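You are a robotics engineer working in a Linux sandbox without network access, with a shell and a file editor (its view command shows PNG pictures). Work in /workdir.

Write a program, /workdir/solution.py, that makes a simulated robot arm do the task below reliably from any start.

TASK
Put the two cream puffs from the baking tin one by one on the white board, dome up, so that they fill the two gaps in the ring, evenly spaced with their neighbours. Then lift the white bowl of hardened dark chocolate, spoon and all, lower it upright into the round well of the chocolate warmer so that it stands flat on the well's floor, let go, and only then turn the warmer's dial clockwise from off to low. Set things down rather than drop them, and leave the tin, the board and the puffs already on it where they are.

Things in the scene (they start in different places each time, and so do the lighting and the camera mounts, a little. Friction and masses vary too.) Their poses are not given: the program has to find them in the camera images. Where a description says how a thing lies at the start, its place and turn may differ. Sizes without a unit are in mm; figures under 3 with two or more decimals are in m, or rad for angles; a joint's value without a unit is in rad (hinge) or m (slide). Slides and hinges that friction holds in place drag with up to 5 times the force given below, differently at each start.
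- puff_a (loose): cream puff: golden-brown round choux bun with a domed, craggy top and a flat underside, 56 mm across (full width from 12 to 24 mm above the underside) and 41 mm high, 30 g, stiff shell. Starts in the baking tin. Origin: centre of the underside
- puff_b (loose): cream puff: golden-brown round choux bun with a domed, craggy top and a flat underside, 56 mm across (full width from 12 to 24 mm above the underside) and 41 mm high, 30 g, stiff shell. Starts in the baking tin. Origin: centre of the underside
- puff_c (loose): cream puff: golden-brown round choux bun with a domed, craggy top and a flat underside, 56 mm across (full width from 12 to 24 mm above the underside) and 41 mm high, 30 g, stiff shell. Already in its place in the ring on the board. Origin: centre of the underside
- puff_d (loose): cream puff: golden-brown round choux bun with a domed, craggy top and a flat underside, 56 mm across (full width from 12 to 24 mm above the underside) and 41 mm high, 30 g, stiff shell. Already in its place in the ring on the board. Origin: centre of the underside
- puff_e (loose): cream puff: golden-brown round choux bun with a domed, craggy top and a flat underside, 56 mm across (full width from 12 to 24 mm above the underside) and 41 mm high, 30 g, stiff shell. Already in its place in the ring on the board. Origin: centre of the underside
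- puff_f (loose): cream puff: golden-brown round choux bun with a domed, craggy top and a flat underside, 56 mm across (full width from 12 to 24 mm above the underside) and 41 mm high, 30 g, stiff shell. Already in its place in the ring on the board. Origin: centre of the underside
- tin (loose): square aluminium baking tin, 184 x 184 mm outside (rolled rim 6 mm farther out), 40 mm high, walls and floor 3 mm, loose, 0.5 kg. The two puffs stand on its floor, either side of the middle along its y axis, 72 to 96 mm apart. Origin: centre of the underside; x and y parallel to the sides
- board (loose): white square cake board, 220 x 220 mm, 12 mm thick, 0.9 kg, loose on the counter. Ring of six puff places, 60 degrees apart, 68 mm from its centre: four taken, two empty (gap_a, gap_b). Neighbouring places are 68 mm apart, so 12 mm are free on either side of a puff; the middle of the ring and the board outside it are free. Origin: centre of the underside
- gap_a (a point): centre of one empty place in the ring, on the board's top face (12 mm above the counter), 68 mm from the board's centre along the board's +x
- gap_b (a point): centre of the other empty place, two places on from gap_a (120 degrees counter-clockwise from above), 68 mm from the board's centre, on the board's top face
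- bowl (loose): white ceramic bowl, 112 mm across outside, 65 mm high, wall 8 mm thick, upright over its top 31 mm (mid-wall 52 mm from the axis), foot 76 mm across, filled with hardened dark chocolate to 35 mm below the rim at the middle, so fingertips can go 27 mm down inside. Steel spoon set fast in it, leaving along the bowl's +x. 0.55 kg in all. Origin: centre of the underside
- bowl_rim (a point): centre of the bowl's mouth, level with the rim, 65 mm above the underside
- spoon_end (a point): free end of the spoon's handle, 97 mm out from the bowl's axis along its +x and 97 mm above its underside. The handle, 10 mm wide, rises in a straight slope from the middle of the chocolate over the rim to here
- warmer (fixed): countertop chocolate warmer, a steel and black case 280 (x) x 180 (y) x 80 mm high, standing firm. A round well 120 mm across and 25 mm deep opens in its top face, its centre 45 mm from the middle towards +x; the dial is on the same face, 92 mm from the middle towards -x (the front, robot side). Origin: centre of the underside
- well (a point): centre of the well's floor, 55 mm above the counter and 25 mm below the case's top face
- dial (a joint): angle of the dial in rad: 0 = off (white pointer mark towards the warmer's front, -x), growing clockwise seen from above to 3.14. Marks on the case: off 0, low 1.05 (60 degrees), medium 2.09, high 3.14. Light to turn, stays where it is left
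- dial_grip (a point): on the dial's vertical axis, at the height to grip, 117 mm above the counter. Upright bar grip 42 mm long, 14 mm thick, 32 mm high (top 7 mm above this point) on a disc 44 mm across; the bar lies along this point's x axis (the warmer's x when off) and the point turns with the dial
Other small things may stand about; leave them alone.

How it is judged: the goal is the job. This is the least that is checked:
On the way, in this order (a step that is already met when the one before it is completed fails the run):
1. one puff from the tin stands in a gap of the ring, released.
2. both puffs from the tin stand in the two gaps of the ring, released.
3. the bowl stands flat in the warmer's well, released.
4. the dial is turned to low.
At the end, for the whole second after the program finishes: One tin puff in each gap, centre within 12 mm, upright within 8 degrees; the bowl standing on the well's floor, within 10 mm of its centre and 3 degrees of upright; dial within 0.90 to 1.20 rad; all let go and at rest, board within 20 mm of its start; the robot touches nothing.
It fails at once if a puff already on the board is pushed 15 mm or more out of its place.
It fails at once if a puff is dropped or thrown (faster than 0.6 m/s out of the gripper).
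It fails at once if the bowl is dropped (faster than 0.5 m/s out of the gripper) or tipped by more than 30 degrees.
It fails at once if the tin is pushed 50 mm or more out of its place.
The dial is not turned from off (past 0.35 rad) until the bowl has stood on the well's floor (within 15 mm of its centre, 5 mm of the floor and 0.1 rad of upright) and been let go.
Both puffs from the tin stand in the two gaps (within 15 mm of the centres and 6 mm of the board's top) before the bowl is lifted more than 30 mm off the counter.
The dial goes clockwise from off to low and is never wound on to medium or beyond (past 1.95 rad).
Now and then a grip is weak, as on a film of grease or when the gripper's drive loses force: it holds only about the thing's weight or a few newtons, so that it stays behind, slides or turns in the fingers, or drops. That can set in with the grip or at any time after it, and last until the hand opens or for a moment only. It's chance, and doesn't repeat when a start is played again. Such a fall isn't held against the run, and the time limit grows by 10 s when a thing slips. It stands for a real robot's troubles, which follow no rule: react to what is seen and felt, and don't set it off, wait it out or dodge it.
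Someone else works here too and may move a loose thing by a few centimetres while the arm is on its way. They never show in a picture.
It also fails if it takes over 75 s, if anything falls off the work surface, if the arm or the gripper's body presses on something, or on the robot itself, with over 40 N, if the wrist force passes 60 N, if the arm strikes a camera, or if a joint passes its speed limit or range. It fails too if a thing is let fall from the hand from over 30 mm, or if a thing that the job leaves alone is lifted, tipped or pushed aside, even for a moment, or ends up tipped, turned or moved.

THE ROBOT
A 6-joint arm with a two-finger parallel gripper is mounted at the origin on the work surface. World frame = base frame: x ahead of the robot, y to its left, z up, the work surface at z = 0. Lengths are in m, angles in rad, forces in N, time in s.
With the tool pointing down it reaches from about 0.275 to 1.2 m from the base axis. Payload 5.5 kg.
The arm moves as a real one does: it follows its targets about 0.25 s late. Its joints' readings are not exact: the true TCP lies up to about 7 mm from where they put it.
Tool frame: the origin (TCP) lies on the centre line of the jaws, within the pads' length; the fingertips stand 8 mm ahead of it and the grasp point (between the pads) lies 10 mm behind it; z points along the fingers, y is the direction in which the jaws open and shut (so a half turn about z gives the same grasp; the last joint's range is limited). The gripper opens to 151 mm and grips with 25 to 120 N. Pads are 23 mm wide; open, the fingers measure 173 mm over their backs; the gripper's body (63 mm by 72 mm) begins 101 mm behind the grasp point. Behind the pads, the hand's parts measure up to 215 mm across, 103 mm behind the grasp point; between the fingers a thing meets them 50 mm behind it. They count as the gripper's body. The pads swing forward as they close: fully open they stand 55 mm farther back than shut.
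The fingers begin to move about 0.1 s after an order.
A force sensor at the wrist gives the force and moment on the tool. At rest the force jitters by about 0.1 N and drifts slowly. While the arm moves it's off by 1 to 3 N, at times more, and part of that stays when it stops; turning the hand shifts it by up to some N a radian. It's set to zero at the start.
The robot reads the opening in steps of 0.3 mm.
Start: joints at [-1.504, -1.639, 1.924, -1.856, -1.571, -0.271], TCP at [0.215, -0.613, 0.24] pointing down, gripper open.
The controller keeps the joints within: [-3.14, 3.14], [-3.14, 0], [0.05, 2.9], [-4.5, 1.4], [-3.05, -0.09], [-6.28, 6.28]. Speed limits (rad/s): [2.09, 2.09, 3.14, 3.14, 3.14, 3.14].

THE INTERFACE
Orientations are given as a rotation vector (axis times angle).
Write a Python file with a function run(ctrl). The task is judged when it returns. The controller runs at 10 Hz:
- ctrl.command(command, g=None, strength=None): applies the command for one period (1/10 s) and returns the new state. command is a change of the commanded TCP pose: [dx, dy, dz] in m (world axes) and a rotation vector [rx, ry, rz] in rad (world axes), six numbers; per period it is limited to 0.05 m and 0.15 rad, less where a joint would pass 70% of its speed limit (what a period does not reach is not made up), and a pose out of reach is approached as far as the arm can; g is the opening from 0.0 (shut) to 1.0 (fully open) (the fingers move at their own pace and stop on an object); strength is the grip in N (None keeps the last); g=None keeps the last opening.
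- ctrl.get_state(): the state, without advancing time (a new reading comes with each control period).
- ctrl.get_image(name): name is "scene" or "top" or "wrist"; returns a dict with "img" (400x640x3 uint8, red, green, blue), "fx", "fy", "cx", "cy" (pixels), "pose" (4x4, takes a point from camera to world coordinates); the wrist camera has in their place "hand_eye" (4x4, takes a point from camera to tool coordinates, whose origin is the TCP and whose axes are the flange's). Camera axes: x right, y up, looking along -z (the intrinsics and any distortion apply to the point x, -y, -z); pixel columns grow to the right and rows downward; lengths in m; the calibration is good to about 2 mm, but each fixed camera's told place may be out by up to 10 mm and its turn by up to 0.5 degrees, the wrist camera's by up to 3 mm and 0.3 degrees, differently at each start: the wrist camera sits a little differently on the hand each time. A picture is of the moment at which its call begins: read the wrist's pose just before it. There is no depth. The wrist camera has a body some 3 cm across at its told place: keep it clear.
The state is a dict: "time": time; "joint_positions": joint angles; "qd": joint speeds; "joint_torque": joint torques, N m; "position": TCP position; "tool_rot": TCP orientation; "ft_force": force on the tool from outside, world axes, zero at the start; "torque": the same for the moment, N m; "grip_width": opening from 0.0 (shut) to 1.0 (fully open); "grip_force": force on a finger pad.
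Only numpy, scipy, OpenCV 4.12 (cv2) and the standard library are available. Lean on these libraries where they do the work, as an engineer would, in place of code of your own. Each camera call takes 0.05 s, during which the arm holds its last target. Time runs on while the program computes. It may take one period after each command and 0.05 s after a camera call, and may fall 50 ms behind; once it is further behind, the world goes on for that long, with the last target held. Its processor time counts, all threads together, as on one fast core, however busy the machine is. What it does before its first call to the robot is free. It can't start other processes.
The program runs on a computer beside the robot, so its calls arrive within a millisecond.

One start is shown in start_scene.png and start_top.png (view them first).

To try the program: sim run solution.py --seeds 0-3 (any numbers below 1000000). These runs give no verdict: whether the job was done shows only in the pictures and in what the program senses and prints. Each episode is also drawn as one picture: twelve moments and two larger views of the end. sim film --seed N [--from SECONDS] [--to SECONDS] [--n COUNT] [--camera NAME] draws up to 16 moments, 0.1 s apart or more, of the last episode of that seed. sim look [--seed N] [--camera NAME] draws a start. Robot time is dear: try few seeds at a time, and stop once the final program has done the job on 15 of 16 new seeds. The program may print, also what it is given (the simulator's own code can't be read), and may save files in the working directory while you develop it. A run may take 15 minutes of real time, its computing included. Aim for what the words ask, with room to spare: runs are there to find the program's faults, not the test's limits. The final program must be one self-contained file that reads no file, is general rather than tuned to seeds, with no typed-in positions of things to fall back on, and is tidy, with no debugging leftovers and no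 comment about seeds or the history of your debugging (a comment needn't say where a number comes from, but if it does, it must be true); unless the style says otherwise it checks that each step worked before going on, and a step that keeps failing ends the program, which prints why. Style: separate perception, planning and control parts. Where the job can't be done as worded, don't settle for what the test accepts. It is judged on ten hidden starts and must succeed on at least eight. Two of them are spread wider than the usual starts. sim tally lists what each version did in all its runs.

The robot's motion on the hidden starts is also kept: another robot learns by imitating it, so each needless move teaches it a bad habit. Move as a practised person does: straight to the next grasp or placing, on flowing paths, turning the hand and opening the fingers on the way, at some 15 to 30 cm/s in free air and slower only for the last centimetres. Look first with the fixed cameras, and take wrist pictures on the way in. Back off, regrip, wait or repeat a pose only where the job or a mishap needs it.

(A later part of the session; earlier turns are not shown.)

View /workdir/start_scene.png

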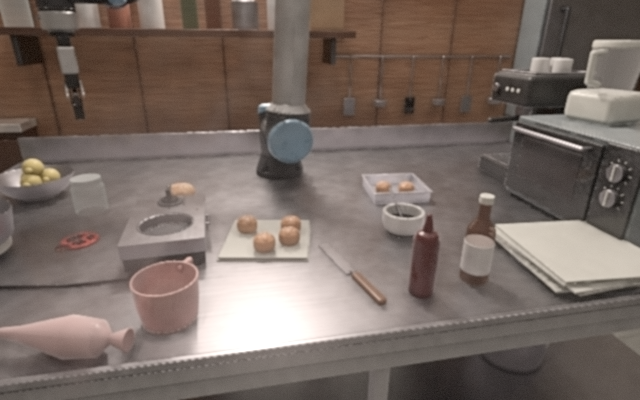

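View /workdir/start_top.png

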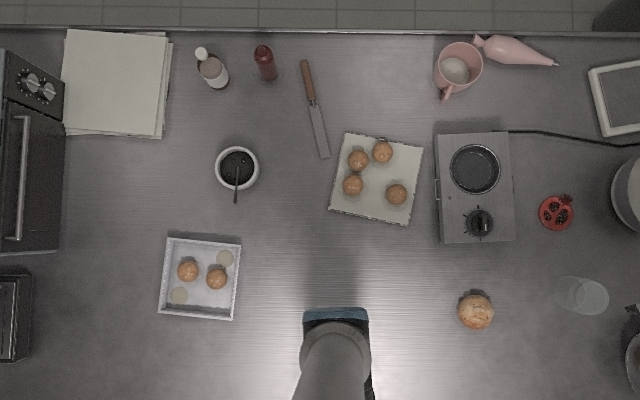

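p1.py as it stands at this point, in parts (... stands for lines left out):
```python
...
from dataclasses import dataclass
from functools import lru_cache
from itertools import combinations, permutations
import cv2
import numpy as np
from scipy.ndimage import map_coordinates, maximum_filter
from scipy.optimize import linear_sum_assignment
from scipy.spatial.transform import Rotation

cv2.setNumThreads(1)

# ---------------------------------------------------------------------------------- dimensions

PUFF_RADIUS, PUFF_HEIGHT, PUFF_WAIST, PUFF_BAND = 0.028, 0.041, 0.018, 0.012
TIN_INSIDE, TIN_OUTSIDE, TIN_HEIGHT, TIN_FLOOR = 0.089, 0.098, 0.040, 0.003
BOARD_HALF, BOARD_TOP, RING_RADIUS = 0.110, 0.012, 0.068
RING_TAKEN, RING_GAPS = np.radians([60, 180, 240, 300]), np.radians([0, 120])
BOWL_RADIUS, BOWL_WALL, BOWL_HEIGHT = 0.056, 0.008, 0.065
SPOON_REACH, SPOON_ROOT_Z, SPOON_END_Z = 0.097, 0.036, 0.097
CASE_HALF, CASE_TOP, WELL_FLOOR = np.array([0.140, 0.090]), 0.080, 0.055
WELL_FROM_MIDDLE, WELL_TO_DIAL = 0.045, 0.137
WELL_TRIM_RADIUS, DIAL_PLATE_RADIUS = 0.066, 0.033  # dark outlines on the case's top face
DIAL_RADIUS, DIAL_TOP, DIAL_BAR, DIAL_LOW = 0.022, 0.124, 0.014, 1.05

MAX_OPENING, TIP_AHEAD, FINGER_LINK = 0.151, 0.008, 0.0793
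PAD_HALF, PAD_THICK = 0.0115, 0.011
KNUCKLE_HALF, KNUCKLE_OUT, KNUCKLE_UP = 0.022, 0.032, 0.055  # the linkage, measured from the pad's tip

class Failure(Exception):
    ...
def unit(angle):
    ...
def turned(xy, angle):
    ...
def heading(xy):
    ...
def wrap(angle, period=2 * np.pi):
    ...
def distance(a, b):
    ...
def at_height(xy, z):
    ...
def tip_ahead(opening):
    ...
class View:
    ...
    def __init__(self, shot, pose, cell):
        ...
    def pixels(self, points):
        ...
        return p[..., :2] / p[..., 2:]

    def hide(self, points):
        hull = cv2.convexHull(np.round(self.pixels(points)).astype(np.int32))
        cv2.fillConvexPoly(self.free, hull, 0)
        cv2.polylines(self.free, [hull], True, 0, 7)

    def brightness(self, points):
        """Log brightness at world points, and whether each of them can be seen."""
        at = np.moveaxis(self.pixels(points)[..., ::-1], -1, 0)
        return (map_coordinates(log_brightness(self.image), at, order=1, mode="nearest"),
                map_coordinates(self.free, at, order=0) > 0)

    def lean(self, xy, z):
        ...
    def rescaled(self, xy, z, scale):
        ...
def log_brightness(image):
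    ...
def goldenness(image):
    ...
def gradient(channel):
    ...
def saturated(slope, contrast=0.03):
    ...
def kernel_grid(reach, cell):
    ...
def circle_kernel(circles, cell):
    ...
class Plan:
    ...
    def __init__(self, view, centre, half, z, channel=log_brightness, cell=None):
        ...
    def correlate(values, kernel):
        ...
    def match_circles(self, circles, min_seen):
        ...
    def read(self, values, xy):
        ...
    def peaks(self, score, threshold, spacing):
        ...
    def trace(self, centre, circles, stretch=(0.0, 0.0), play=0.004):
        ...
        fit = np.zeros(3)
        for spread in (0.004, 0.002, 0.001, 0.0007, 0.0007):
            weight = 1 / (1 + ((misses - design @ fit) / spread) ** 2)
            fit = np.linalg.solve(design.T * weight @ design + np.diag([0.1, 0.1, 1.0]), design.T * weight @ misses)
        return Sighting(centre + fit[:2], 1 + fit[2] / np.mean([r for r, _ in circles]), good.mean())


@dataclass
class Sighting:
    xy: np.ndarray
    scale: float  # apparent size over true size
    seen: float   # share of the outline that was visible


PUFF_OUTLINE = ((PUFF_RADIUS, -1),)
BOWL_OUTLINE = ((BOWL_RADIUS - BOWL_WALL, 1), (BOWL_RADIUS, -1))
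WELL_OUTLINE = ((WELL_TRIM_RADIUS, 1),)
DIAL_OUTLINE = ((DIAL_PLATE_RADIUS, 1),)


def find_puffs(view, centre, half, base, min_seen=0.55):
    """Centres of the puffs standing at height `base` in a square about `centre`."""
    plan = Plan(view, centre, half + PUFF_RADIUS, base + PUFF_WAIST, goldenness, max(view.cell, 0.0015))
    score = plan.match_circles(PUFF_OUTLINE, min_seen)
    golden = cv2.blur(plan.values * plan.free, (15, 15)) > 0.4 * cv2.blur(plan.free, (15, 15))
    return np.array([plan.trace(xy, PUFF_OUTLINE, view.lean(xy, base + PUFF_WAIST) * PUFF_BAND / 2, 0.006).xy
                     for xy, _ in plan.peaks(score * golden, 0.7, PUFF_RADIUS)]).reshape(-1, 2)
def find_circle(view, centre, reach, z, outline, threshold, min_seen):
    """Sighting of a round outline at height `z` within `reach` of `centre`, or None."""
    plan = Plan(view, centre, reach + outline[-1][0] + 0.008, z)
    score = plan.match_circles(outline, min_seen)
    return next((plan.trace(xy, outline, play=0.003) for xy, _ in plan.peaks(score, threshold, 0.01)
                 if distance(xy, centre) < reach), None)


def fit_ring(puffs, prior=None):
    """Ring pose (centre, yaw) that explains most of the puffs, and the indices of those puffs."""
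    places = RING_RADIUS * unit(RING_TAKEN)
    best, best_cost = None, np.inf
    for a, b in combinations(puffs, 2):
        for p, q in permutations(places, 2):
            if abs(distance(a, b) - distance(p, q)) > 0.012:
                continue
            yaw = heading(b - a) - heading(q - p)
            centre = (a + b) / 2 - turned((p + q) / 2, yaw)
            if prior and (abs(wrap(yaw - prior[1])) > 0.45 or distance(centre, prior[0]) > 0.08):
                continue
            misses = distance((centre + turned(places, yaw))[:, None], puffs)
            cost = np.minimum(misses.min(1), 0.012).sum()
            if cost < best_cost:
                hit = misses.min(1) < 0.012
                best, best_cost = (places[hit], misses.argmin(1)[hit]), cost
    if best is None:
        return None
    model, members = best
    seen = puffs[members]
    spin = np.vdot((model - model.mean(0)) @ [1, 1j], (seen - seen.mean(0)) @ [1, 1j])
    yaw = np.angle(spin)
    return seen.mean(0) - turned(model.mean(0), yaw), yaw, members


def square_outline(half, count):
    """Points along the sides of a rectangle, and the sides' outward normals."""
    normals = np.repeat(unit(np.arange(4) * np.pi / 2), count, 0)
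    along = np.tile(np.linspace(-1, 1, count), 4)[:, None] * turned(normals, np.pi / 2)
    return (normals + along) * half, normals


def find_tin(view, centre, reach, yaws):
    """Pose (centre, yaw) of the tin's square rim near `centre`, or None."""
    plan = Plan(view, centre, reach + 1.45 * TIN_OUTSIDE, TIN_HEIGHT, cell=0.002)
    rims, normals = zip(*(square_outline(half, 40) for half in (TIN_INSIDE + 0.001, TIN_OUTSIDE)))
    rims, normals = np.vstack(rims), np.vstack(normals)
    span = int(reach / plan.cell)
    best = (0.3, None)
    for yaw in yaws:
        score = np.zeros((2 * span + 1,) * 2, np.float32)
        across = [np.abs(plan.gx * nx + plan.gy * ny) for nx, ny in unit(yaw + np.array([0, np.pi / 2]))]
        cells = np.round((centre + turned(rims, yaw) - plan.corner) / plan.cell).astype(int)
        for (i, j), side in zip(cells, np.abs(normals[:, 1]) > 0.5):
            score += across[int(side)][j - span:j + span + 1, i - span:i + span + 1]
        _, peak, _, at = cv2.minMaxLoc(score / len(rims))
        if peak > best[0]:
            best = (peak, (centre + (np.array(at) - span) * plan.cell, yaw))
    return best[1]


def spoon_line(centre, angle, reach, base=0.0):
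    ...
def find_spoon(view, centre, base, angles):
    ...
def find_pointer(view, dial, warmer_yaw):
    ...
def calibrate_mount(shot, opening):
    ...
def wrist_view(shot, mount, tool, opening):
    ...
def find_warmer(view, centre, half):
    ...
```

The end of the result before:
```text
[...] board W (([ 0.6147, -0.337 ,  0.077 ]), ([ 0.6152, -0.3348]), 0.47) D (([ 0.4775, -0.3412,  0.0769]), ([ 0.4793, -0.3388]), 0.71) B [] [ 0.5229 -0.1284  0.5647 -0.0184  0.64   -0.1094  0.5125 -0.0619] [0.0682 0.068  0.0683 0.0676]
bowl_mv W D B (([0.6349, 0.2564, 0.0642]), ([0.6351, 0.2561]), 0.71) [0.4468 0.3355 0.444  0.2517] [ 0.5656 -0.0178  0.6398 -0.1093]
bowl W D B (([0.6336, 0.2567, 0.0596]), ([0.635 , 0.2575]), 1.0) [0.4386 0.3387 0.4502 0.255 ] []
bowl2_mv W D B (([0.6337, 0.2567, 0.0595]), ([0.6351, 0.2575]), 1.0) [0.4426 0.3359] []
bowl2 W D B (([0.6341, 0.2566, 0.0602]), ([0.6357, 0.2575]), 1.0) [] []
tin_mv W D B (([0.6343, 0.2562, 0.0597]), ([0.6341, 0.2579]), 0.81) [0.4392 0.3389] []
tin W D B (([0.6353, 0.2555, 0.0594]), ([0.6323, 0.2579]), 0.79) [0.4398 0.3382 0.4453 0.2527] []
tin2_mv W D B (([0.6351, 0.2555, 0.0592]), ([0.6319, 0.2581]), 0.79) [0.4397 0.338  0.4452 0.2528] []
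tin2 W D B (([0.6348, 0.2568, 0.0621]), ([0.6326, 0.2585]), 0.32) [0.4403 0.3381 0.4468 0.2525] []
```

```bash
cd /workdir; cat > t4.py <<'E'
import pickle,time
from p1 import *
log,pics=pickle.load(open('data/probe2.pkl','rb'))
m=calibrate_mount(pics[0][2],.151*pics[0][1]['grip_width']);ims=[]
for t,s,im in pics:
    if t not in('dial','board','bowl_mv','board_mv'): continue
    T=np.eye(4);T[:3,:3]=Rotation.from_rotvec(s['tool_rot']).as_matrix();T[:3,3]=s['position']
    v=wrist_view(im,m,T,s['grip_width']*.151)
    for p in find_puffs(v,np.array([.575,-.08]),.13,.012):
        u=v.pixels(at_height(p,.03)); o=np.round(u-50).astype(int)
        M=np.array([[4.,0,-4*o[0]],[0,4,-4*o[1]]])
        a=cv2.warpAffine(im['img'][...,::-1].copy(),M,(400,400),flags=cv2.INTER_CUBIC)
        g=np.clip(cv2.warpAffine(goldenness(im['img']),M,(400,400))*150,0,255).astype('u1')
        for z in(.024,.036):
            q=(v.pixels(at_height(p+.028*unit(np.linspace(0,6.28,24)),z))-o)*4
            for w in q: cv2.circle(a,tuple(w.astype(int)),1,(0,255,0) if z>.03 else (255,0,0),-1)
        ims.append(np.vstack([a,np.dstack([g]*3)]))
cv2.imwrite('pics/a.png',np.vstack([np.hstack(ims[:5]),np.hstack(ims[-5:])]))
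E
python3 t4.py
```

View /workdir/pics/a.png

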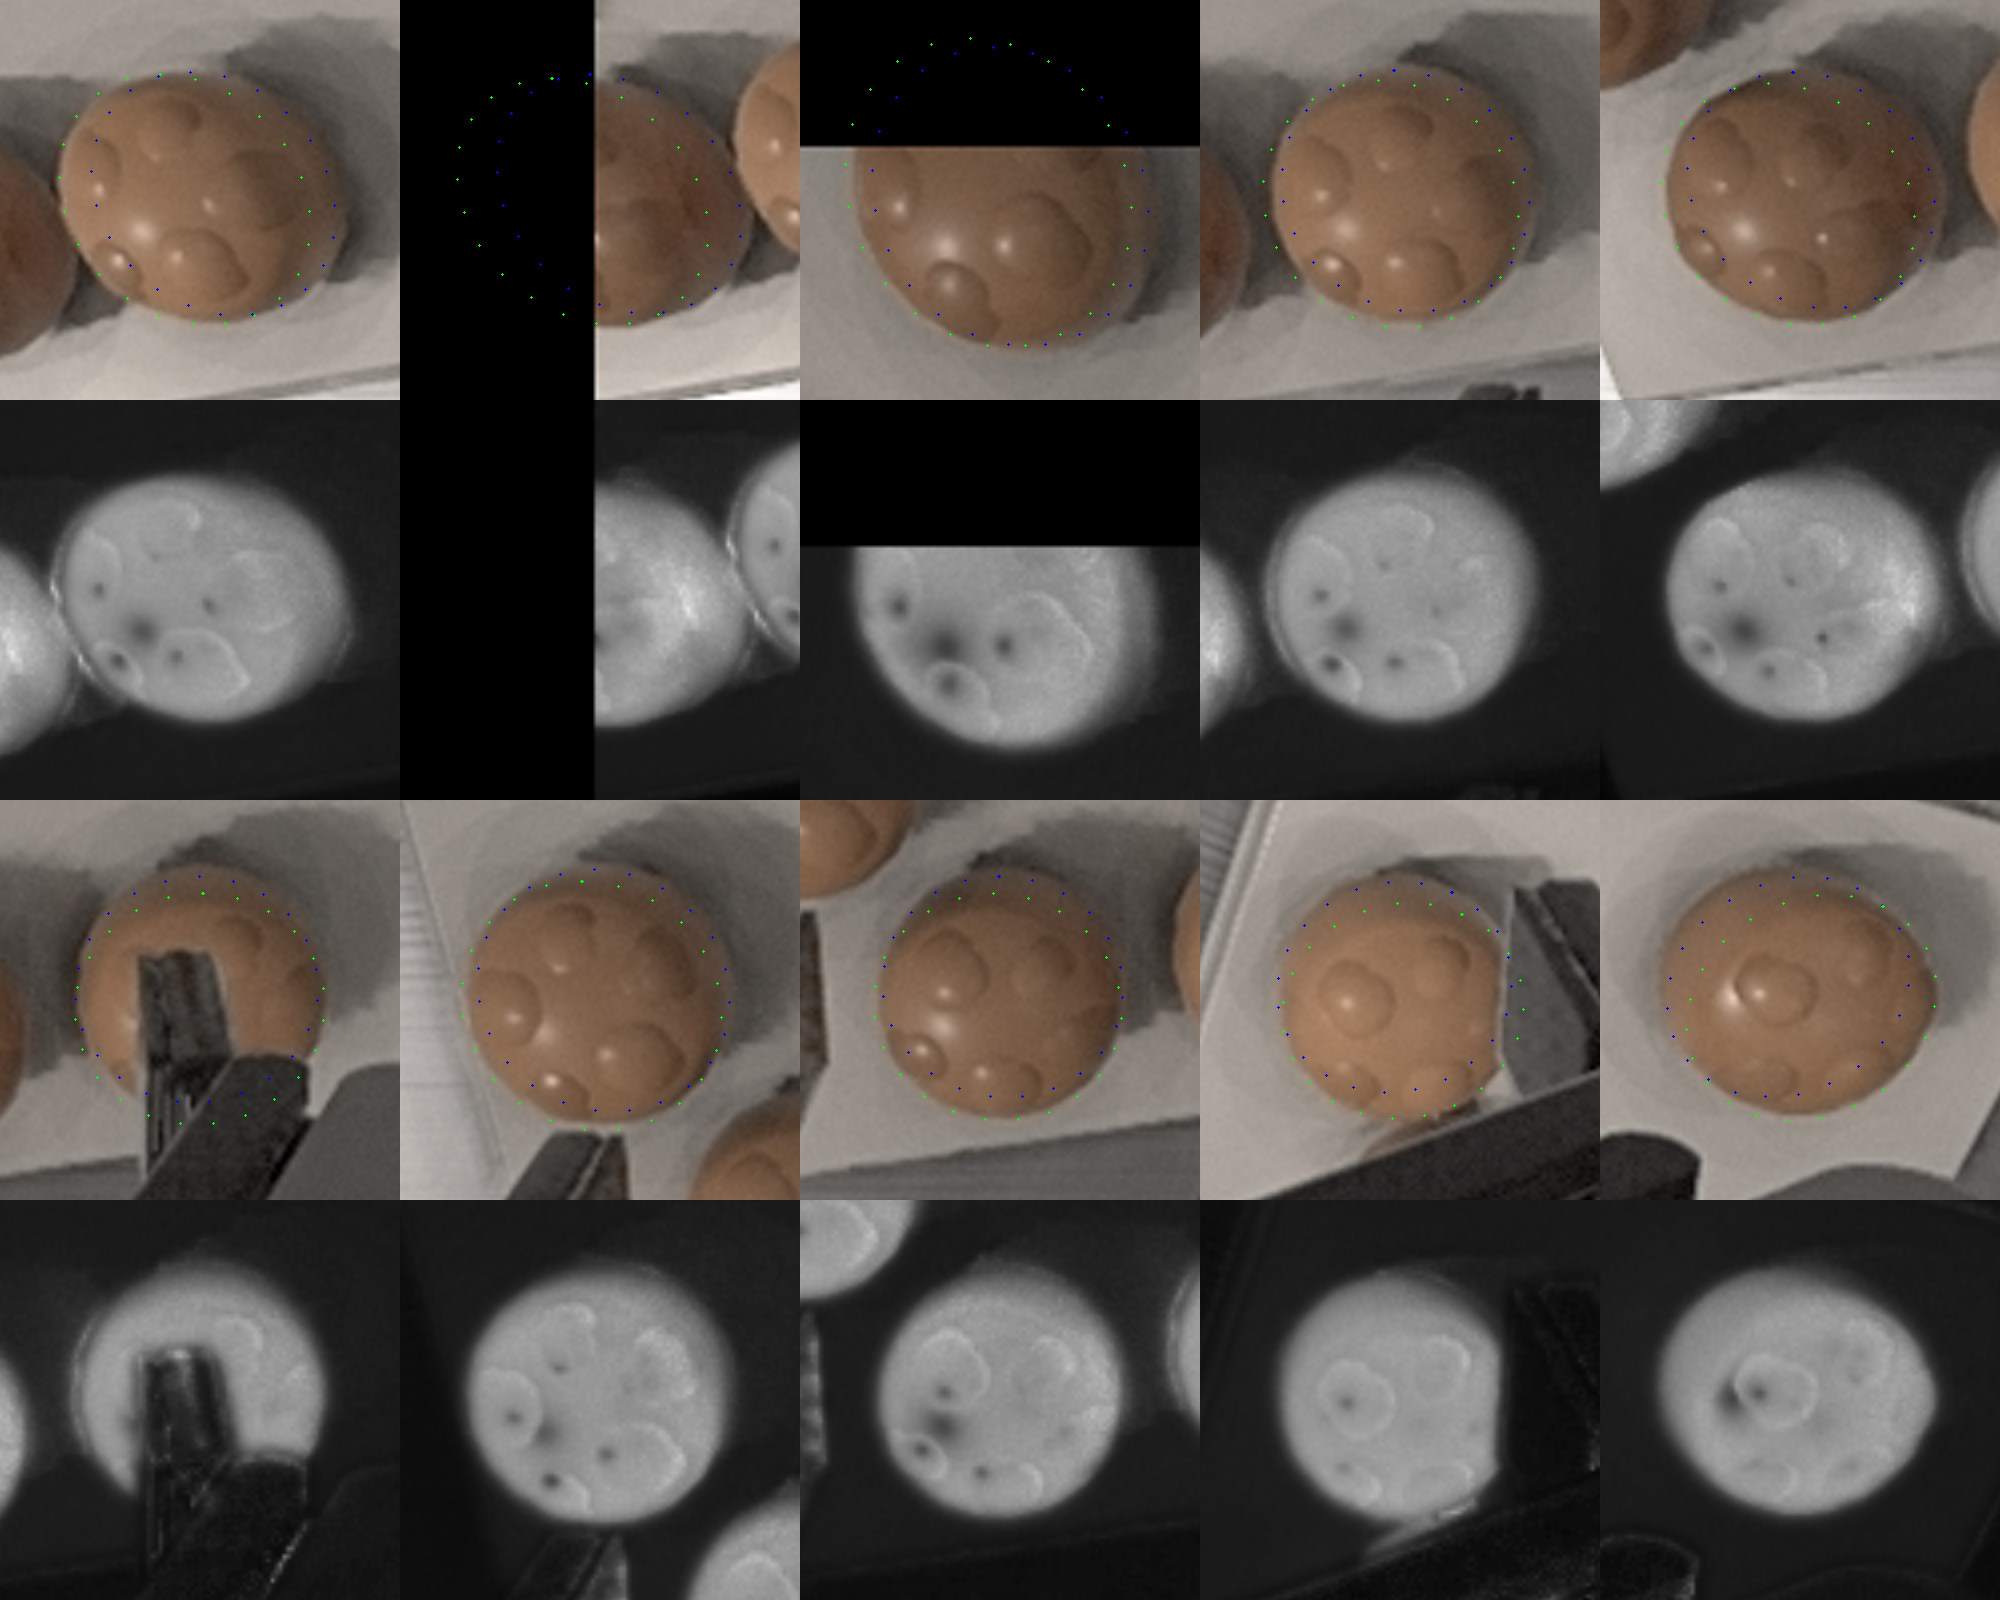

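```bash
cd /workdir; python3 - <<'E'
s=open('p1.py').read()
s=s.replace("0.028, 0.041, 0.018, 0.012","0.028, 0.041, 0.021, 0.012").replace("0.066, 0.033","0.066, 0.034")
a=s.index('def fit_ring');b=s.index('def square_outline')
s=s[:a]+'''def match_ring(puffs, prior=None):
    """The ring's taken places (board frame) and the indices of the puffs seen in them, or None."""
    places = RING_RADIUS * unit(RING_TAKEN)
    best, best_cost = None, np.inf
    for a, b in combinations(puffs, 2):
        for p, q in permutations(places, 2):
            if abs(distance(a, b) - distance(p, q)) > 0.012:
                continue
            yaw = heading(b - a) - heading(q - p)
            centre = (a + b) / 2 - turned((p + q) / 2, yaw)
            if prior and (abs(wrap(yaw - prior.yaw)) > 0.45 or distance(centre, prior.xy) > SEARCH):
                continue
            misses = distance((centre + turned(places, yaw))[:, None], puffs)
            cost = np.minimum(misses.min(1), 0.012).sum()
            if cost < best_cost:
                hit = misses.min(1) < 0.012
                best, best_cost = (places[hit], misses.argmin(1)[hit]), cost
    return best


def fit_frame(model, seen):
    """Frame and scale that carry the model points onto the seen ones."""
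    m, s = (model - model.mean(0)) @ [1, 1j], (seen - seen.mean(0)) @ [1, 1j]
    spin = np.vdot(m, s) / np.vdot(m, m)
    yaw, scale = np.angle(spin), abs(spin)
    return Frame(seen.mean(0) - scale * turned(model.mean(0), yaw), yaw), scale


'''+s[b:]
s=s.replace('''@dataclass
class Sighting:''','''@dataclass
class Frame:
    xy: np.ndarray
    yaw: float

    def world(self, local):
        return self.xy + turned(local, self.yaw)

    def local(self, xy):
        return turned(xy - self.xy, -self.yaw)


@dataclass
class Sighting:''')
s=s.replace("best = (peak, (centre + (np.array(at) - span) * plan.cell, yaw))","best = (peak, Frame(centre + (np.array(at) - span) * plan.cell, yaw))")
s=s.replace('"""Pose (centre, yaw) of the tin','"""Frame of the tin')
s=s.replace("PUFF_OUTLINE = (","SEARCH = 0.075  # how far from its last known place a loose thing is looked for\nPUFF_OUTLINE = (",1)
open('p1.py','w').write(s)
E
cat > p2.py <<'E'


@dataclass
class Load:
    """A thing in the hand."""
    offset: np.ndarray  # its axis in the level frame of the hand
    below: float        # its underside below the TCP
    width: float        # the opening when it was gripped
    sag: float = 0.0    # how far it has been seen to slide down since


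class Scene:
    """Where everything is: found in the top picture, then kept up to date by the wrist camera."""

    WORKSPACE = np.array([0.6, 0.0]), np.array([0.4, 0.7])  # middle and half size of the arm's reach ahead

    def __init__(self, view):
        self.height_error = 0.0  # true TCP height minus its reading
        self.filled = [False, False]
        self.survey_puffs(view)
        bowls = Plan(view, *self.WORKSPACE, BOWL_HEIGHT)
        bowls = bowls.peaks(bowls.match_circles(BOWL_OUTLINE, 1.0), 0.35, 0.02)
        warmer = find_warmer(view, *self.WORKSPACE)
        if not bowls or not warmer:
            raise Failure(f"cannot see the {'warmer' if bowls else 'bowl'}")
        self.bowl, self.bowl_base = bowls[0][0], 0.0
        self.spoon, _ = find_spoon(view, self.bowl, 0.0, np.radians(np.arange(0, 360, 2.0)))
        self.well, self.dial = warmer
        self.warmer_yaw = heading(self.well - self.dial)
        self.dial_angle = 0.0

    def survey_puffs(self, view):
        puffs = find_puffs(view, *self.WORKSPACE, BOARD_TOP / 2)
        ring = match_ring(puffs)
        if not ring or len(ring[1]) < len(RING_TAKEN):
            raise Failure("cannot see the ring of puffs")
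        self.board, _ = fit_frame(ring[0], puffs[ring[1]])
        rest = np.delete(puffs, ring[1], 0)
        for pair in sorted(combinations(range(len(rest)), 2), key=lambda ij: abs(distance(*rest[list(ij)]) - 0.084)):
            a, b = rest[list(pair)]
            yaws = heading(a - b) + np.radians(np.arange(-30, 31, 3))
            self.tin = find_tin(view, (a + b) / 2, 0.04, yaws) if distance(a, b) < 0.13 else None
            if self.tin:
                self.loose, self.lookalikes = [a, b], np.delete(rest, pair, 0)
                return
        raise Failure("cannot see the tin with its two puffs")

    def gap(self, index):
        return self.board.world(RING_RADIUS * unit(RING_GAPS[index]))

    def ring_puffs(self):
        return self.board.world(RING_RADIUS * unit(np.r_[RING_TAKEN, RING_GAPS[self.filled]]))

    def case(self):
        return Frame(self.well - WELL_FROM_MIDDLE * unit(self.warmer_yaw), self.warmer_yaw)

    def floor_at(self, xy):
        """Height of whatever a thing at `xy` stands on."""
        if distance(xy, self.well) < 0.02:
            return WELL_FLOOR
        for frame, half, top in ((self.tin, TIN_INSIDE, TIN_FLOOR), (self.board, BOARD_HALF, BOARD_TOP),
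                                 (self.case(), CASE_HALF, CASE_TOP)):
            if np.all(np.abs(frame.local(xy)) < half):
                return top
        return 0.0

    def learn_height(self, view, xy, z, scale, gain):
        """A thing of known size that looks too large shows that the hand is lower than it reads."""
        error = self.height_error + z - view.rescaled(xy, z, scale)[2]
        self.height_error += gain * (np.clip(error, -0.008, 0.008) - self.height_error)

    def see_loose_puffs(self, view, index):
        """Update the puffs that are still to be placed; true if number `index` was seen."""
        target = self.loose[index]
        puffs = find_puffs(view, target, 0.15, self.floor_at(target))
        others = np.vstack([self.ring_puffs(), self.lookalikes])
        puffs = puffs[distance(puffs[:, None], others).min(1) > 0.025]
        misses = np.minimum(distance(np.array(self.loose)[:, None], puffs), SEARCH)
        pairs = [(i, j) for i, j in zip(*linear_sum_assignment(misses ** 2)) if misses[i, j] < SEARCH]
        for i, j in pairs:
            self.loose[i] = puffs[j]
        return index in dict(pairs)

    def see_tin(self, view):
        if view.shows(self.tin.xy, TIN_HEIGHT):
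            self.tin = find_tin(view, self.tin.xy, 0.06, self.tin.yaw + np.radians([-6, -3, 0, 3, 6])) or self.tin

    def see_ring(self, view):
        """Update the board from the puffs on it; the other puffs seen there, or None if the ring was not seen."""
        puffs = find_puffs(view, self.board.xy, RING_RADIUS + SEARCH, BOARD_TOP)
        ring = match_ring(puffs, self.board)
        if not ring:
            return None
        places, seen = ring[0], puffs[ring[1]]
        frame, scale = fit_frame(places, seen)
        if len(places) > 2:
            z = BOARD_TOP + PUFF_WAIST
            self.board = Frame(view.rescaled(frame.xy, z, scale)[:2], frame.yaw)
            self.learn_height(view, frame.xy, z, scale, 0.5)
        else:
            misses = seen - self.board.world(places)
            if distance(*misses) < 0.004:
                self.board = Frame(self.board.xy + misses.mean(0), self.board.yaw)
            else:
                self.board = frame
        return np.delete(puffs, ring[1], 0)

    def see_bowl(self, view, reach=SEARCH):
        """Update the standing bowl and its spoon; true if it was seen."""
        z = self.bowl_base + BOWL_HEIGHT
        rim = view.shows(self.bowl, z) and find_circle(view, self.bowl, reach, z, BOWL_OUTLINE, 0.42, 0.55)
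        if not rim:
            return False
        self.bowl = view.rescaled(rim.xy, z, rim.scale)[:2] if rim.seen > 0.6 else rim.xy
        if rim.seen > 0.8:
            self.learn_height(view, rim.xy, z, rim.scale, 0.6)
            spoon, score = find_spoon(view, self.bowl, self.bowl_base, self.spoon + np.radians(np.arange(-40, 41, 2)))
            if score > 0.15:
                self.spoon = spoon
        return True

    def see_well(self, view):
        trim = find_circle(view, self.well, 0.03, CASE_TOP, WELL_OUTLINE, 0.5, 0.3)
        if trim:
            self.well = self.well + (trim.xy - self.well) * min(1.0, trim.seen / 0.4)
        return bool(trim)

    def see_dial(self, view):
        plate = find_circle(view, self.dial, 0.03, CASE_TOP, DIAL_OUTLINE, 0.5, 0.6)
        if plate:
            self.dial = plate.xy
        return bool(plate)


def see_held_puff(view, hand, height, load):
    """Update where the puff sits between the pads, and mask it out of the view."""
    base = height - load.below
    for xy in find_puffs(view, hand.xy, 0.02, base, min_seen=0.35)[:1]:
        if distance(xy, hand.xy) < 0.018:
            load.offset = np.array([hand.local(xy)[0], 0.0])
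    rim = hand.world(load.offset + PUFF_RADIUS * unit(np.arange(16) * np.pi / 8))
    view.hide(np.vstack([at_height(rim, base + z) for z in (0.008, 0.03)]))


def see_held_bowl(view, hand, height, load):
    """Update where the bowl hangs in the hand, and mask it out of the view."""
    z = height - load.below - load.sag + BOWL_HEIGHT
    rim = find_circle(view, hand.xy, 0.02, z, BOWL_OUTLINE, 0.35, 0.4)
    if rim:
        centre = view.rescaled(rim.xy, z, rim.scale)
        load.offset, load.sag = hand.local(centre[:2]), load.sag + z - centre[2]
    ring = hand.world(load.offset + BOWL_RADIUS * unit(np.arange(24) * np.pi / 12))
    view.hide(np.vstack([at_height(ring, z - depth) for depth in (0.0, 0.04)]))


# ------------------------------------------------------------------------------------ planning

PUFF_OPENING, BOWL_OPENING, DIAL_OPENING = 0.078, 0.134, 0.040
PUFF_GRIP, BOWL_GRIP, DIAL_GRIP = 25, 45, 25
PUFF_TIPS, BOWL_TIPS, DIAL_TIPS = 0.009, 0.040, 0.102  # gripping fingertips above what the thing stands on
LET_GO = 0.014                                          # extra opening to release a thing

SPEED, TURN_RATE, ACCELERATION, TOUCH_SPEED = 0.28, 1.1, 0.8, 0.02
HEADROOM, ARCH, BEND = 0.014, 0.035, 0.10  # a route's gap over obstacles, and the height and length of its bends


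def grip_height(tips, width):
    return tips + tip_ahead(width)


def obstacles(scene, without_puff=None, without_bowl=False):
    """The scene as upright discs: rows of x, y, radius, top."""
    def discs(xy, radius, top):
        xy = np.reshape(xy, (-1, 2))
        return np.c_[xy, np.broadcast_to(radius, len(xy)), np.broadcast_to(top, len(xy))]

    rows = [discs(scene.ring_puffs(), PUFF_RADIUS, BOARD_TOP + PUFF_HEIGHT),
            discs(scene.tin.world(square_outline((TIN_INSIDE + TIN_OUTSIDE) / 2, 20)[0]), 0.005, TIN_HEIGHT + 0.002),
            discs(scene.board.world(square_outline(BOARD_HALF, 20)[0]), 0.0, BOARD_TOP),
            discs(scene.case().world(square_outline(CASE_HALF, 20)[0]), 0.0, CASE_TOP),
            discs(scene.well, WELL_TRIM_RADIUS, CASE_TOP), discs(scene.dial, DIAL_RADIUS, DIAL_TOP)]
    rows += [discs(xy, PUFF_RADIUS, scene.floor_at(xy) + PUFF_HEIGHT)
             for i, xy in enumerate(scene.loose) if i != without_puff]
    if not without_bowl:
        spoon = spoon_line(scene.bowl, scene.spoon, np.linspace(BOWL_RADIUS, SPOON_REACH, 6), scene.bowl_base)
        rows += [discs(scene.bowl, BOWL_RADIUS, scene.bowl_base + BOWL_HEIGHT), discs(spoon[:, :2], 0.006, spoon[:, 2])]
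    return np.vstack(rows)


def hand_clearance(discs, xy, yaws, opening, tips):
    """For each yaw, the least gap between the obstacles and a hand whose fingertips reach down to `tips`."""
    along, across = (np.abs(unit(yaws + turn) @ (discs[:, :2] - xy).T) for turn in (0, np.pi / 2))
    gaps = []
    for half, inner, outer, bottom in ((PAD_HALF, opening / 2 - 0.012, opening / 2 + PAD_THICK, tips),
                                       (KNUCKLE_HALF, 0.0, opening / 2 + KNUCKLE_OUT, tips + KNUCKLE_UP)):
        gap = np.hypot(np.maximum(along - half, 0), np.maximum(np.maximum(inner - across, across - outer), 0))
        gaps.append(np.maximum(gap - discs[:, 2], 2 * (bottom - discs[:, 3])).min(1))
    return np.minimum(*gaps)


def yaw_options(yaw, centre):
    """Yaws within a half turn of `yaw`, kept to a span about `centre` that the last joint can serve."""
    yaws = yaw + np.radians(np.arange(-180, 181, 3))
    return yaws[np.abs(yaws - centre) < 4.4]


def crowding(discs, xy, yaws, opening, tips):
    """Cost, in radians of extra turning, of bringing the fingers close to other things."""
    return 250 * np.maximum(0.018 - hand_clearance(discs, xy, yaws, opening, tips), 0)


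def puff_yaw(discs, xy, base, opening, yaw, centre):
    """The nearest yaw at which the fingers fit round a puff."""
    yaws = yaw_options(yaw, centre)
    return yaws[np.argmin(np.abs(yaws - yaw) + crowding(discs, xy, yaws, opening, base + PUFF_TIPS))]


def bowl_yaw(scene, yaw, centre):
    """The nearest yaw at which the fingers fit round the bowl, well away from the spoon."""
    yaws = yaw_options(yaw, centre)
    cost = np.abs(yaws - yaw) + 8 * np.maximum(np.abs(wrap(yaws - scene.spoon, np.pi)) - 0.6, 0)
    cost += crowding(obstacles(scene, without_bowl=True), scene.bowl, yaws, BOWL_OPENING, scene.bowl_base + BOWL_TIPS)
    return yaws[cost.argmin()]


def well_yaw(scene, yaw, centre):
    """Yaw for setting the bowl down: little turning from here to the dial, with the spoon clear of it."""
    yaws = yaw_options(yaw, centre)
    spoon_to_dial = np.abs(wrap(scene.spoon + yaws - yaw - scene.warmer_yaw - np.pi))
    cost = 0.7 * np.abs(yaws - yaw) + np.abs(wrap(yaws - scene.warmer_yaw, np.pi))
    return yaws[np.argmin(cost + 8 * np.maximum(0.9 - spoon_to_dial, 0))]


def dial_yaw(scene, yaw, centre):
    """The nearest yaw that sets the jaws across the dial's bar and leaves room to turn it."""
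    yaws = yaw + wrap(scene.warmer_yaw - scene.dial_angle - yaw, np.pi) + np.array([0, -np.pi, np.pi])
    return yaws[np.argmin(np.abs(yaws - yaw) + 10 * (np.abs(yaws - centre) > 4.4))]


def highest(discs, a, b, radius):
    """Top of the highest obstacle within `radius` of the stretch from `a` to `b`."""
    gaps = distance(np.linspace(a, b, 40)[:, None], discs[:, :2]).min(0) - discs[:, 2]
    return discs[gaps < radius, 3].max(initial=0.0)


def bend(a, corner, b):
    u = np.linspace(0, 1, 30)[:, None]
    return (1 - u) ** 2 * a + 2 * u * (1 - u) * corner + u ** 2 * b


class Route:
    """Up, over and down in one rounded sweep, with the speed to keep at each point of it.

    `below` and `radius` bound the hand and its load. The last `creep` of the way is for feeling the ground.
    """

    def __init__(self, start, goal, discs, below, radius, creep=0.0):
        a, b = start[:2], goal[:2]
        span = distance(a, b)
        leg = (b - a) / max(span, 1e-6) * min(BEND, span / 2)

        def safe(p, q):
            return highest(discs, p, q, radius) + HEADROOM + below

        self.lift, drop = max(start[2], safe(a, a + leg)), max(goal[2], safe(b - leg, b))
        if span < 0.005:
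            self.lift = drop = start[2]
        arch = min(ARCH, span / 2)
        cruise = max(safe(a, b), drop + arch, min(self.lift, safe(a, a + leg)) + arch)
        first = max(cruise, self.lift)
        rise = np.vstack([start[:3], bend(np.r_[a, self.lift], np.r_[a, first], np.r_[a + leg, first])])
        fall = np.vstack([bend(np.r_[b - leg, cruise], np.r_[b, cruise], np.r_[b, drop]), goal[:3]])
        points = np.vstack([rise, fall])
        marks = np.r_[0, np.cumsum(distance(points[1:], points[:-1]) + 1e-9)]
        self.length, self.clear, self.gate = marks[-1], marks[1], marks[-2]

        self.marks = np.linspace(0, self.length, max(int(self.length / 0.002), 4))
        points = np.stack([np.interp(self.marks, marks, column) for column in points.T], 1)
        self.share = np.clip((self.marks - self.clear) / max(self.gate - self.clear, 1e-6), 0, 1)
        eased = (self.share + self.share ** 2 * (3 - 2 * self.share)) / 2
        self.poses = np.c_[points, start[3] + (goal[3] - start[3]) * eased]
        self.times = self.schedule(creep)

    def schedule(self, creep):
        step = self.marks[1]
        rates = np.gradient(self.poses, step, axis=0)
        curvature = np.linalg.norm(np.gradient(rates[:, :3], step, axis=0), axis=1)
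        to_go = self.length - self.marks
        ending = TOUCH_SPEED + 3.0 * np.maximum(to_go - creep, 0) if creep else 0.04 + 4.0 * to_go
        speed = np.minimum.reduce([np.sqrt(1.5 * ACCELERATION / (curvature + 1e-6)), np.minimum(ending, SPEED),
                                   TURN_RATE / (np.abs(rates[:, 3]) + 1e-6)])
        speed[0] = min(speed[0], 0.02)
        gain = 2 * ACCELERATION * self.marks
        squared = np.minimum.accumulate(speed ** 2 - gain) + gain
        speed = np.sqrt(np.minimum.accumulate((squared + gain)[::-1])[::-1] - gain)
        return np.r_[0, np.cumsum(2 * step / (speed[1:] + speed[:-1]))]

    def sample(self, time):
        """Pose, distance covered and share of the crossing done, `time` into the route."""
        *pose, mark, share = (np.interp(time, self.times, column) for column in (*self.poses.T, self.marks, self.share))
        return np.array(pose), mark, share


# ------------------------------------------------------------------------------------- control

PERIOD = 0.1
BUMP_FORCE, TOUCH_FORCE = 14.0, 3.0


class Mishap(Exception):
    """A step went wrong in a way that another try may mend."""


class Dropped(Mishap):
    """The load has left the fingers."""


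class Arm:
    """The robot, steered by poses with the tool pointing down."""

    def __init__(self, ctrl):
        self.ctrl, self.state = ctrl, ctrl.get_state()
        self.target = np.r_[self.state["position"], heading(self.rotation()[:2, 0])]
        self.load = None
        self.mount = calibrate_mount(ctrl.get_image("wrist"), self.opening)

    def rotation(self):
        return Rotation.from_rotvec(self.state["tool_rot"]).as_matrix()

    @property
    def pose(self):
        return np.r_[self.state["position"], self.target[3] + wrap(heading(self.rotation()[:2, 0]) - self.target[3])]

    @property
    def hand(self):
        return Frame(self.pose[:2], self.pose[3])

    @property
    def opening(self):
        return np.clip(self.state["grip_width"], 0, 1) * MAX_OPENING

    @property
    def force(self):
        return self.state["ft_force"]

    def free_yaw(self, xy):
        """The yaw at which the last joint would be in the middle of its range over `xy`."""
        return self.pose[3] + self.state["joint_positions"][5] + wrap(heading(xy) - heading(self.pose))

    def view(self, height_error):
        tool = np.eye(4)
        tool[:3, :3], tool[:3, 3] = self.rotation(), self.state["position"] + [0, 0, height_error]
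        return wrist_view(self.ctrl.get_image("wrist"), self.mount, tool, self.opening)

    def fixed_view(self, name):
        shot = self.ctrl.get_image(name)
        return View(shot, shot["pose"], 0.002)

    def step(self, pose=None, opening=None, strength=None):
        """One period towards `pose`, shortened to what the controller will carry out in full."""
        move = np.zeros(4) if pose is None else pose - self.target
        swing = wrap(heading(self.target + move) - heading(self.target))
        move /= max(1, np.linalg.norm(move[:3]) / 0.045, abs(move[3]) / 0.145, abs(swing) / 0.12,
                    abs(move[3] - swing) / 0.19)
        self.target = self.target + move
        self.state = self.ctrl.command([*move[:3], 0, 0, move[3]], None if opening is None else opening / MAX_OPENING,
                                       strength)
        if self.load and self.opening < self.load.width - 0.016:
            self.load = None
            raise Dropped("it slipped out of the fingers")

    def halt(self, rise=0.0):
        """Give up the distance that the arm still trails its target."""
        self.step(self.pose + [0, 0, rise, 0])

    def follow(self, route, goal, look, opening=None, ground=None):
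        """Follow the route, bending it towards `goal()` as `look()` improves on that on the way in.

        With `ground`, the height at which the load should land, it ends on feeling it do so.
        Returns false if the goal moved too late to be reached without rising again.
        """
        planned, shift = goal(), np.zeros(4)
        wanted, clock, last_time, tick = np.zeros(4), 0.0, self.state["time"], 0
        forces, elapsed = [self.force], PERIOD
        while clock < route.times[-1]:
            miss = wanted - shift
            astray = np.linalg.norm(miss * [1, 1, 0, 0.05])
            shift += 0.6 * miss * min(1, 0.025 / max(astray, 1e-9))
            gate_time = np.interp(route.gate, route.marks, route.times)
            if clock > gate_time and astray > 0.010:
                return False
            clock += min(elapsed, 0.5 * (gate_time - clock)) if astray > 0.005 and clock < gate_time else elapsed
            pose, mark, share = route.sample(clock)
            self.step(pose + share * shift, opening if mark >= route.clear else None)

            push = self.force - np.median(forces[-6:], axis=0)
            if ground is not None and self.pose[2] < ground + 0.008 and push[2] > TOUCH_FORCE:
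                self.halt()
                return True
            if np.linalg.norm(push) > BUMP_FORCE:
                self.halt(0.003)
                raise Mishap("the hand bumped into something")
            forces.append(self.force)

            elapsed, tick = PERIOD, tick + 1
            near = distance(self.pose[:2], planned[:2]) < 0.16 and share > 0.3
            if near and tick % 2 == 0 and route.length - mark > (0.0 if ground is None else 0.025):
                look()
                wanted, elapsed = (goal() - planned) * [1, 1, 0, 1], 1.5 * PERIOD
        return self.arrive(route.poses[-1] + wanted, ground is not None, np.median(forces[-6:], axis=0))

    def arrive(self, pose, feeling, rest_force):
        if distance(pose[:2], self.target[:2]) > 0.008:
            return False
        for _ in range(8):
            if distance(self.pose[:3], pose[:3]) < (0.001 if feeling else 0.004):
                break
            self.step(pose)
            if self.force[2] - rest_force[2] > (TOUCH_FORCE if feeling else BUMP_FORCE):
                self.halt()
                break
        return True

    def grip(self, strength):
        """Close the fingers until they stop; returns the opening."""
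        self.step(opening=0.0, strength=strength)
        for _ in range(12):
            before = self.opening
            self.step()
            if abs(self.opening - before) < 0.0007 and (self.state["grip_force"] > 1 or self.opening < 0.002):
                break
        return self.opening

    def release(self, opening):
        self.load = None
        for _ in range(12):
            self.step(opening=opening)
            if self.opening > opening - 0.004:
                return
        raise Failure("the fingers do not open")

    def twist(self, angle):
        """Turn about the vertical, giving way sideways to whatever holds the gripped thing in place."""
        start, rest_force = self.target[3], self.force
        steps = max(int(abs(angle) / 0.075), 3)
        for u in np.r_[np.arange(1, steps + 1) / steps, np.ones(3)]:
            push = (self.force - self.rest_force)[:2]
            if np.linalg.norm(push) > 40:
                raise Mishap("the dial binds")
            give = push * max(0.0, 1 - 2.5 / (np.linalg.norm(push) + 1e-9)) * 3e-5
            self.step(np.r_[self.target[:2] + give, self.target[2], start + angle * u * u * (3 - 2 * u)])


# ----------------------------------------------------------------------------------------- job

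class Job:
    """The steps of the task, each checked and tried again if it went wrong."""

    def __init__(self, ctrl):
        self.arm = Arm(ctrl)
        self.scene = Scene(self.arm.fixed_view("top"))

    def report(self, text):
        print(f"{self.arm.state['time']:5.1f} s: {text}")

    def attempt(self, name, step, recover, tries):
        for _ in range(tries):
            try:
                return step()
            except Mishap as mishap:
                self.report(f"{name}: {mishap}")
                recover()
        raise Failure(f"{name} went wrong {tries} times")

    def view(self):
        return self.arm.view(self.scene.height_error)

    def travel(self, goal, see, discs, opening=None, landing=False):
        """Go to `goal()`, calling `see(view)` on the way in, which must find the goal at least once."""
        arm, sightings = self.arm, []
        for _ in range(4):
            end, ground = goal(), None
            if landing:
                ground = end[2]
                end = end - [0, 0, 0.006, 0]
            if arm.load:
                below, radius = arm.load.below + arm.load.sag, arm.load.width / 2 + 0.025
            else:
                below = tip_ahead(min(opening, arm.opening)) - self.scene.height_error
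                radius = max(opening, min(arm.opening, BOWL_OPENING)) / 2 + 0.025
            route = Route(arm.target, end, discs(), below, radius, 0.010 if landing else 0.0)
            if arm.follow(route, goal, lambda: sightings.append(see(self.view())), opening, ground):
                if not any(sightings) and not see(self.view()):
                    raise Mishap("cannot see it from the wrist")
                return
            self.report("it has moved: coming in again")
        raise Mishap("it keeps moving")

    def take(self, xy, base, width, strength):
        """Grip the thing at `xy`, which stands on `base`."""
        opening = self.arm.grip(strength)
        if abs(opening - width) > 0.010:
            raise Mishap(f"the fingers closed to {opening * 1000:.0f} mm")
        offset = np.array([self.arm.hand.local(xy)[0], 0.0])
        self.arm.load = Load(offset, self.arm.pose[2] + self.scene.height_error - base, opening)

    def rise(self, height, opening):
        """Straight up, to see more."""
        arm = self.arm
        goal = np.r_[arm.target[:2], max(height, arm.target[2] + 0.01), arm.target[3]]
        arm.follow(Route(arm.target, goal, obstacles(self.scene), 0.0, 0.0), lambda: goal, lambda: None, opening)

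    # puffs

    def pick_puff(self, index):
        arm, scene = self.arm, self.scene
        yaw = arm.target[3]
        height = grip_height(PUFF_TIPS, 2 * PUFF_RADIUS) - scene.height_error

        def goal():
            nonlocal yaw
            xy = scene.loose[index]
            base = scene.floor_at(xy)
            yaw = puff_yaw(obstacles(scene, without_puff=index), xy, base, PUFF_OPENING, yaw, arm.free_yaw(xy))
            return np.r_[xy, base + height, yaw]

        def see(view):
            if distance(scene.bowl, scene.loose[index]) < 0.18:
                scene.see_bowl(view)
            scene.see_tin(view)
            return scene.see_loose_puffs(view, index)

        self.travel(goal, see, lambda: obstacles(scene), PUFF_OPENING)
        xy = scene.loose[index]
        self.take(xy, scene.floor_at(xy), 2 * PUFF_RADIUS, PUFF_GRIP)
        del scene.loose[index]

    def place_puff(self, gap):
        arm, scene, load = self.arm, self.scene, self.arm.load
        yaw, opening = arm.target[3], load.width + LET_GO
        picked_with = scene.height_error
        height = BOARD_TOP + load.below - picked_with

        def goal():
            nonlocal yaw
            xy = scene.gap(gap)
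            yaw = puff_yaw(obstacles(scene), xy, BOARD_TOP, opening, yaw, arm.free_yaw(xy))
            return np.r_[xy - turned(load.offset, yaw), height, yaw]

        def see(view):
            see_held_puff(view, arm.hand, arm.pose[2] + picked_with, load)
            if distance(scene.bowl, scene.gap(gap)) < 0.18:
                scene.see_bowl(view)
            return scene.see_ring(view) is not None

        self.travel(goal, see, lambda: obstacles(scene), landing=True)
        arm.release(opening)
        others = scene.see_ring(self.view())
        miss = np.inf if others is None else distance(others, scene.gap(gap)).min(initial=np.inf)
        self.report(f"puff set down {miss * 1000:.1f} mm from the middle of its gap")
        scene.filled[gap] = True

    def move_puff(self):
        arm, scene = self.arm, self.scene
        index = int(np.argmin(distance(scene.loose, arm.target[:2])))
        self.pick_puff(index)
        turns = np.abs(wrap(scene.board.yaw + RING_GAPS + np.pi / 2 - arm.target[3], np.pi))
        self.place_puff(int(np.argmin(turns + 10 * np.array(scene.filled))))

    def recover_puff(self):
        raise Failure("todo")

    # bowl

    def pick_bowl(self):
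        arm, scene = self.arm, self.scene
        yaw = arm.target[3]
        height = grip_height(scene.bowl_base + BOWL_TIPS, 2 * BOWL_RADIUS) - scene.height_error

        def goal():
            nonlocal yaw
            yaw = bowl_yaw(scene, yaw, arm.free_yaw(scene.bowl))
            return np.r_[scene.bowl, height, yaw]

        self.travel(goal, scene.see_bowl, lambda: obstacles(scene), BOWL_OPENING)
        self.take(scene.bowl, scene.bowl_base, 2 * BOWL_RADIUS, BOWL_GRIP)

    def place_bowl(self):
        arm, scene, load = self.arm, self.scene, self.arm.load
        spoon_in_hand = scene.spoon - arm.target[3]
        yaw = well_yaw(scene, arm.target[3], arm.free_yaw(scene.well))

        def goal():
            return np.r_[scene.well - turned(load.offset, yaw), WELL_FLOOR + load.below - scene.height_error, yaw]

        def see(view):
            see_held_bowl(view, arm.hand, arm.pose[2] + scene.height_error, load)
            scene.see_dial(view)
            return scene.see_well(view)

        self.travel(goal, see, lambda: obstacles(scene, without_bowl=True), landing=True)
        arm.release(load.width + LET_GO)
        scene.bowl, scene.bowl_base, scene.spoon = scene.well, WELL_FLOOR, spoon_in_hand + yaw
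        view, z = self.view(), WELL_FLOOR + BOWL_HEIGHT
        rim = find_circle(view, scene.well, 0.03, z, BOWL_OUTLINE, 0.35, 0.4)
        miss = view.rescaled(rim.xy, z, rim.scale) - np.r_[scene.well, z]
        self.report(f"bowl set down {np.hypot(*miss[:2]) * 1000:.1f} mm from the middle of the well, {miss[2]*1000:.1f}")

    def move_bowl(self):
        self.pick_bowl()
        self.place_bowl()

    def recover_bowl(self):
        raise Failure("todo")

    # dial

    def turn_dial(self):
        arm, scene = self.arm, self.scene
        yaw = dial_yaw(scene, arm.target[3], arm.free_yaw(scene.dial))
        height = grip_height(DIAL_TIPS, DIAL_BAR) - scene.height_error
        self.travel(lambda: np.r_[scene.dial, height, yaw], scene.see_dial, lambda: obstacles(scene), DIAL_OPENING)
        arm.rest_force = arm.force
        opening = arm.grip(DIAL_GRIP)
        if abs(opening - DIAL_BAR) > 0.005:
            raise Mishap(f"the fingers closed to {opening * 1000:.0f} mm")
        arm.twist(scene.dial_angle - DIAL_LOW)
        arm.release(DIAL_OPENING)
        self.rise(DIAL_TOP + 0.05, DIAL_OPENING)
        view = self.view()
        scene.see_dial(view)
        angle = find_pointer(view, scene.dial, scene.warmer_yaw)
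        self.report(f"dial at {angle} rad")

    def recover_dial(self):
        raise Failure("todo")

    def run(self):
        while not all(self.scene.filled):
            self.attempt("placing a puff", self.move_puff, self.recover_puff, 4)
        self.attempt("moving the bowl", self.move_bowl, self.recover_bowl, 4)
        self.attempt("turning the dial", self.turn_dial, self.recover_dial, 3)


def run(ctrl):
    try:
        Job(ctrl).run()
    except Failure as failure:
        print(f"stopped: {failure}")
E
python3 - <<'E'
s=open('p1.py').read()
s=s.replace('''    def brightness(self''','''    def shows(self, xy, z):
        u, v = self.pixels(at_height(xy, z))
        return 0 <= u < self.free.shape[1] and 0 <= v < self.free.shape[0]

    def brightness(self''')
open('solution.py','w').write(s+open('p2.py').read())
E
cat > devtail.py <<'E'


import pickle, time as _t, traceback
_run = run
class Rec:
    def __init__(s,c): s.c=c; s.log=[]; s.pics=[]; s.notes=[]; s.job=None
    def get_state(s): return s.c.get_state()
    def command(s,cmd,g=None,strength=None):
        st=s.c.command(cmd,g,strength); j=s.job
        s.log.append((np.array(cmd),g,st,j and j.arm.target.copy())); return st
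    def get_image(s,n):
        st=s.c.get_state(); im=s.c.get_image(n); j=s.job
        import copy
        s.pics.append((n,st,im,j and copy.deepcopy(j.scene.__dict__),j and j.arm.load and dict(j.arm.load.__dict__))); return im
def run(ctrl):
    r=Rec(ctrl)
    try:
        r.job=Job(r); HOOK(r); r.job.run()
    except Failure as f: print('stopped',f)
    except Exception: print(traceback.format_exc())
    r.get_image('scene'); r.get_image('top'); r.get_image('wrist')
    n='data/r%d.pkl'%int(abs(r.pics[-2][2]['pose'][0,3])*1e8)
    pickle.dump((r.log,[(a,b,c,d and {k:(v.__dict__ if isinstance(v,Frame) else v) for k,v in d.items()},e) for a,b,c,d,e in r.pics],r.job and r.job.arm.mount),open(n,'wb')); print(n)
def HOOK(r): pass
E
cat > dev.sh <<'E'
cat solution.py devtail.py $2 > dev.py; sim run dev.py --seeds $1 > log.txt; python3 - <<'F'
import re,os
t=open('log.txt').read()
for b in re.split(r'(?m)^(?=seed \d+:)',t):
    m=re.match(r'seed (\d+):.*?(data/r\d+.pkl)',b,re.S)
    if m: os.rename(m[2],'data/run%s.pkl'%m[1])
F
grep -v 'data/r' log.txt
E
time bash dev.sh 0
```

```text
seed 0: ran (21.02 s, 0.23 s of it while the program computed)
  peaks (forces smoothed over 0.04 s; joint_speed as a share of its limit): {'wrist_N': 36.53, 'joint_speed': 0.37}
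  printed:
      8.4 s: puff set down 3.1 mm from the middle of its gap
     15.8 s: puff set down 0.3 mm from the middle of its gap
     19.6 s: moving the bowl: the hand bumped into something
    stopped todo
seed 0 drawn, picture: /workdir/pics/film_35_0.png
1 run

real	0m59.372s
user	0m0.074s
sys	0m0.028s
```

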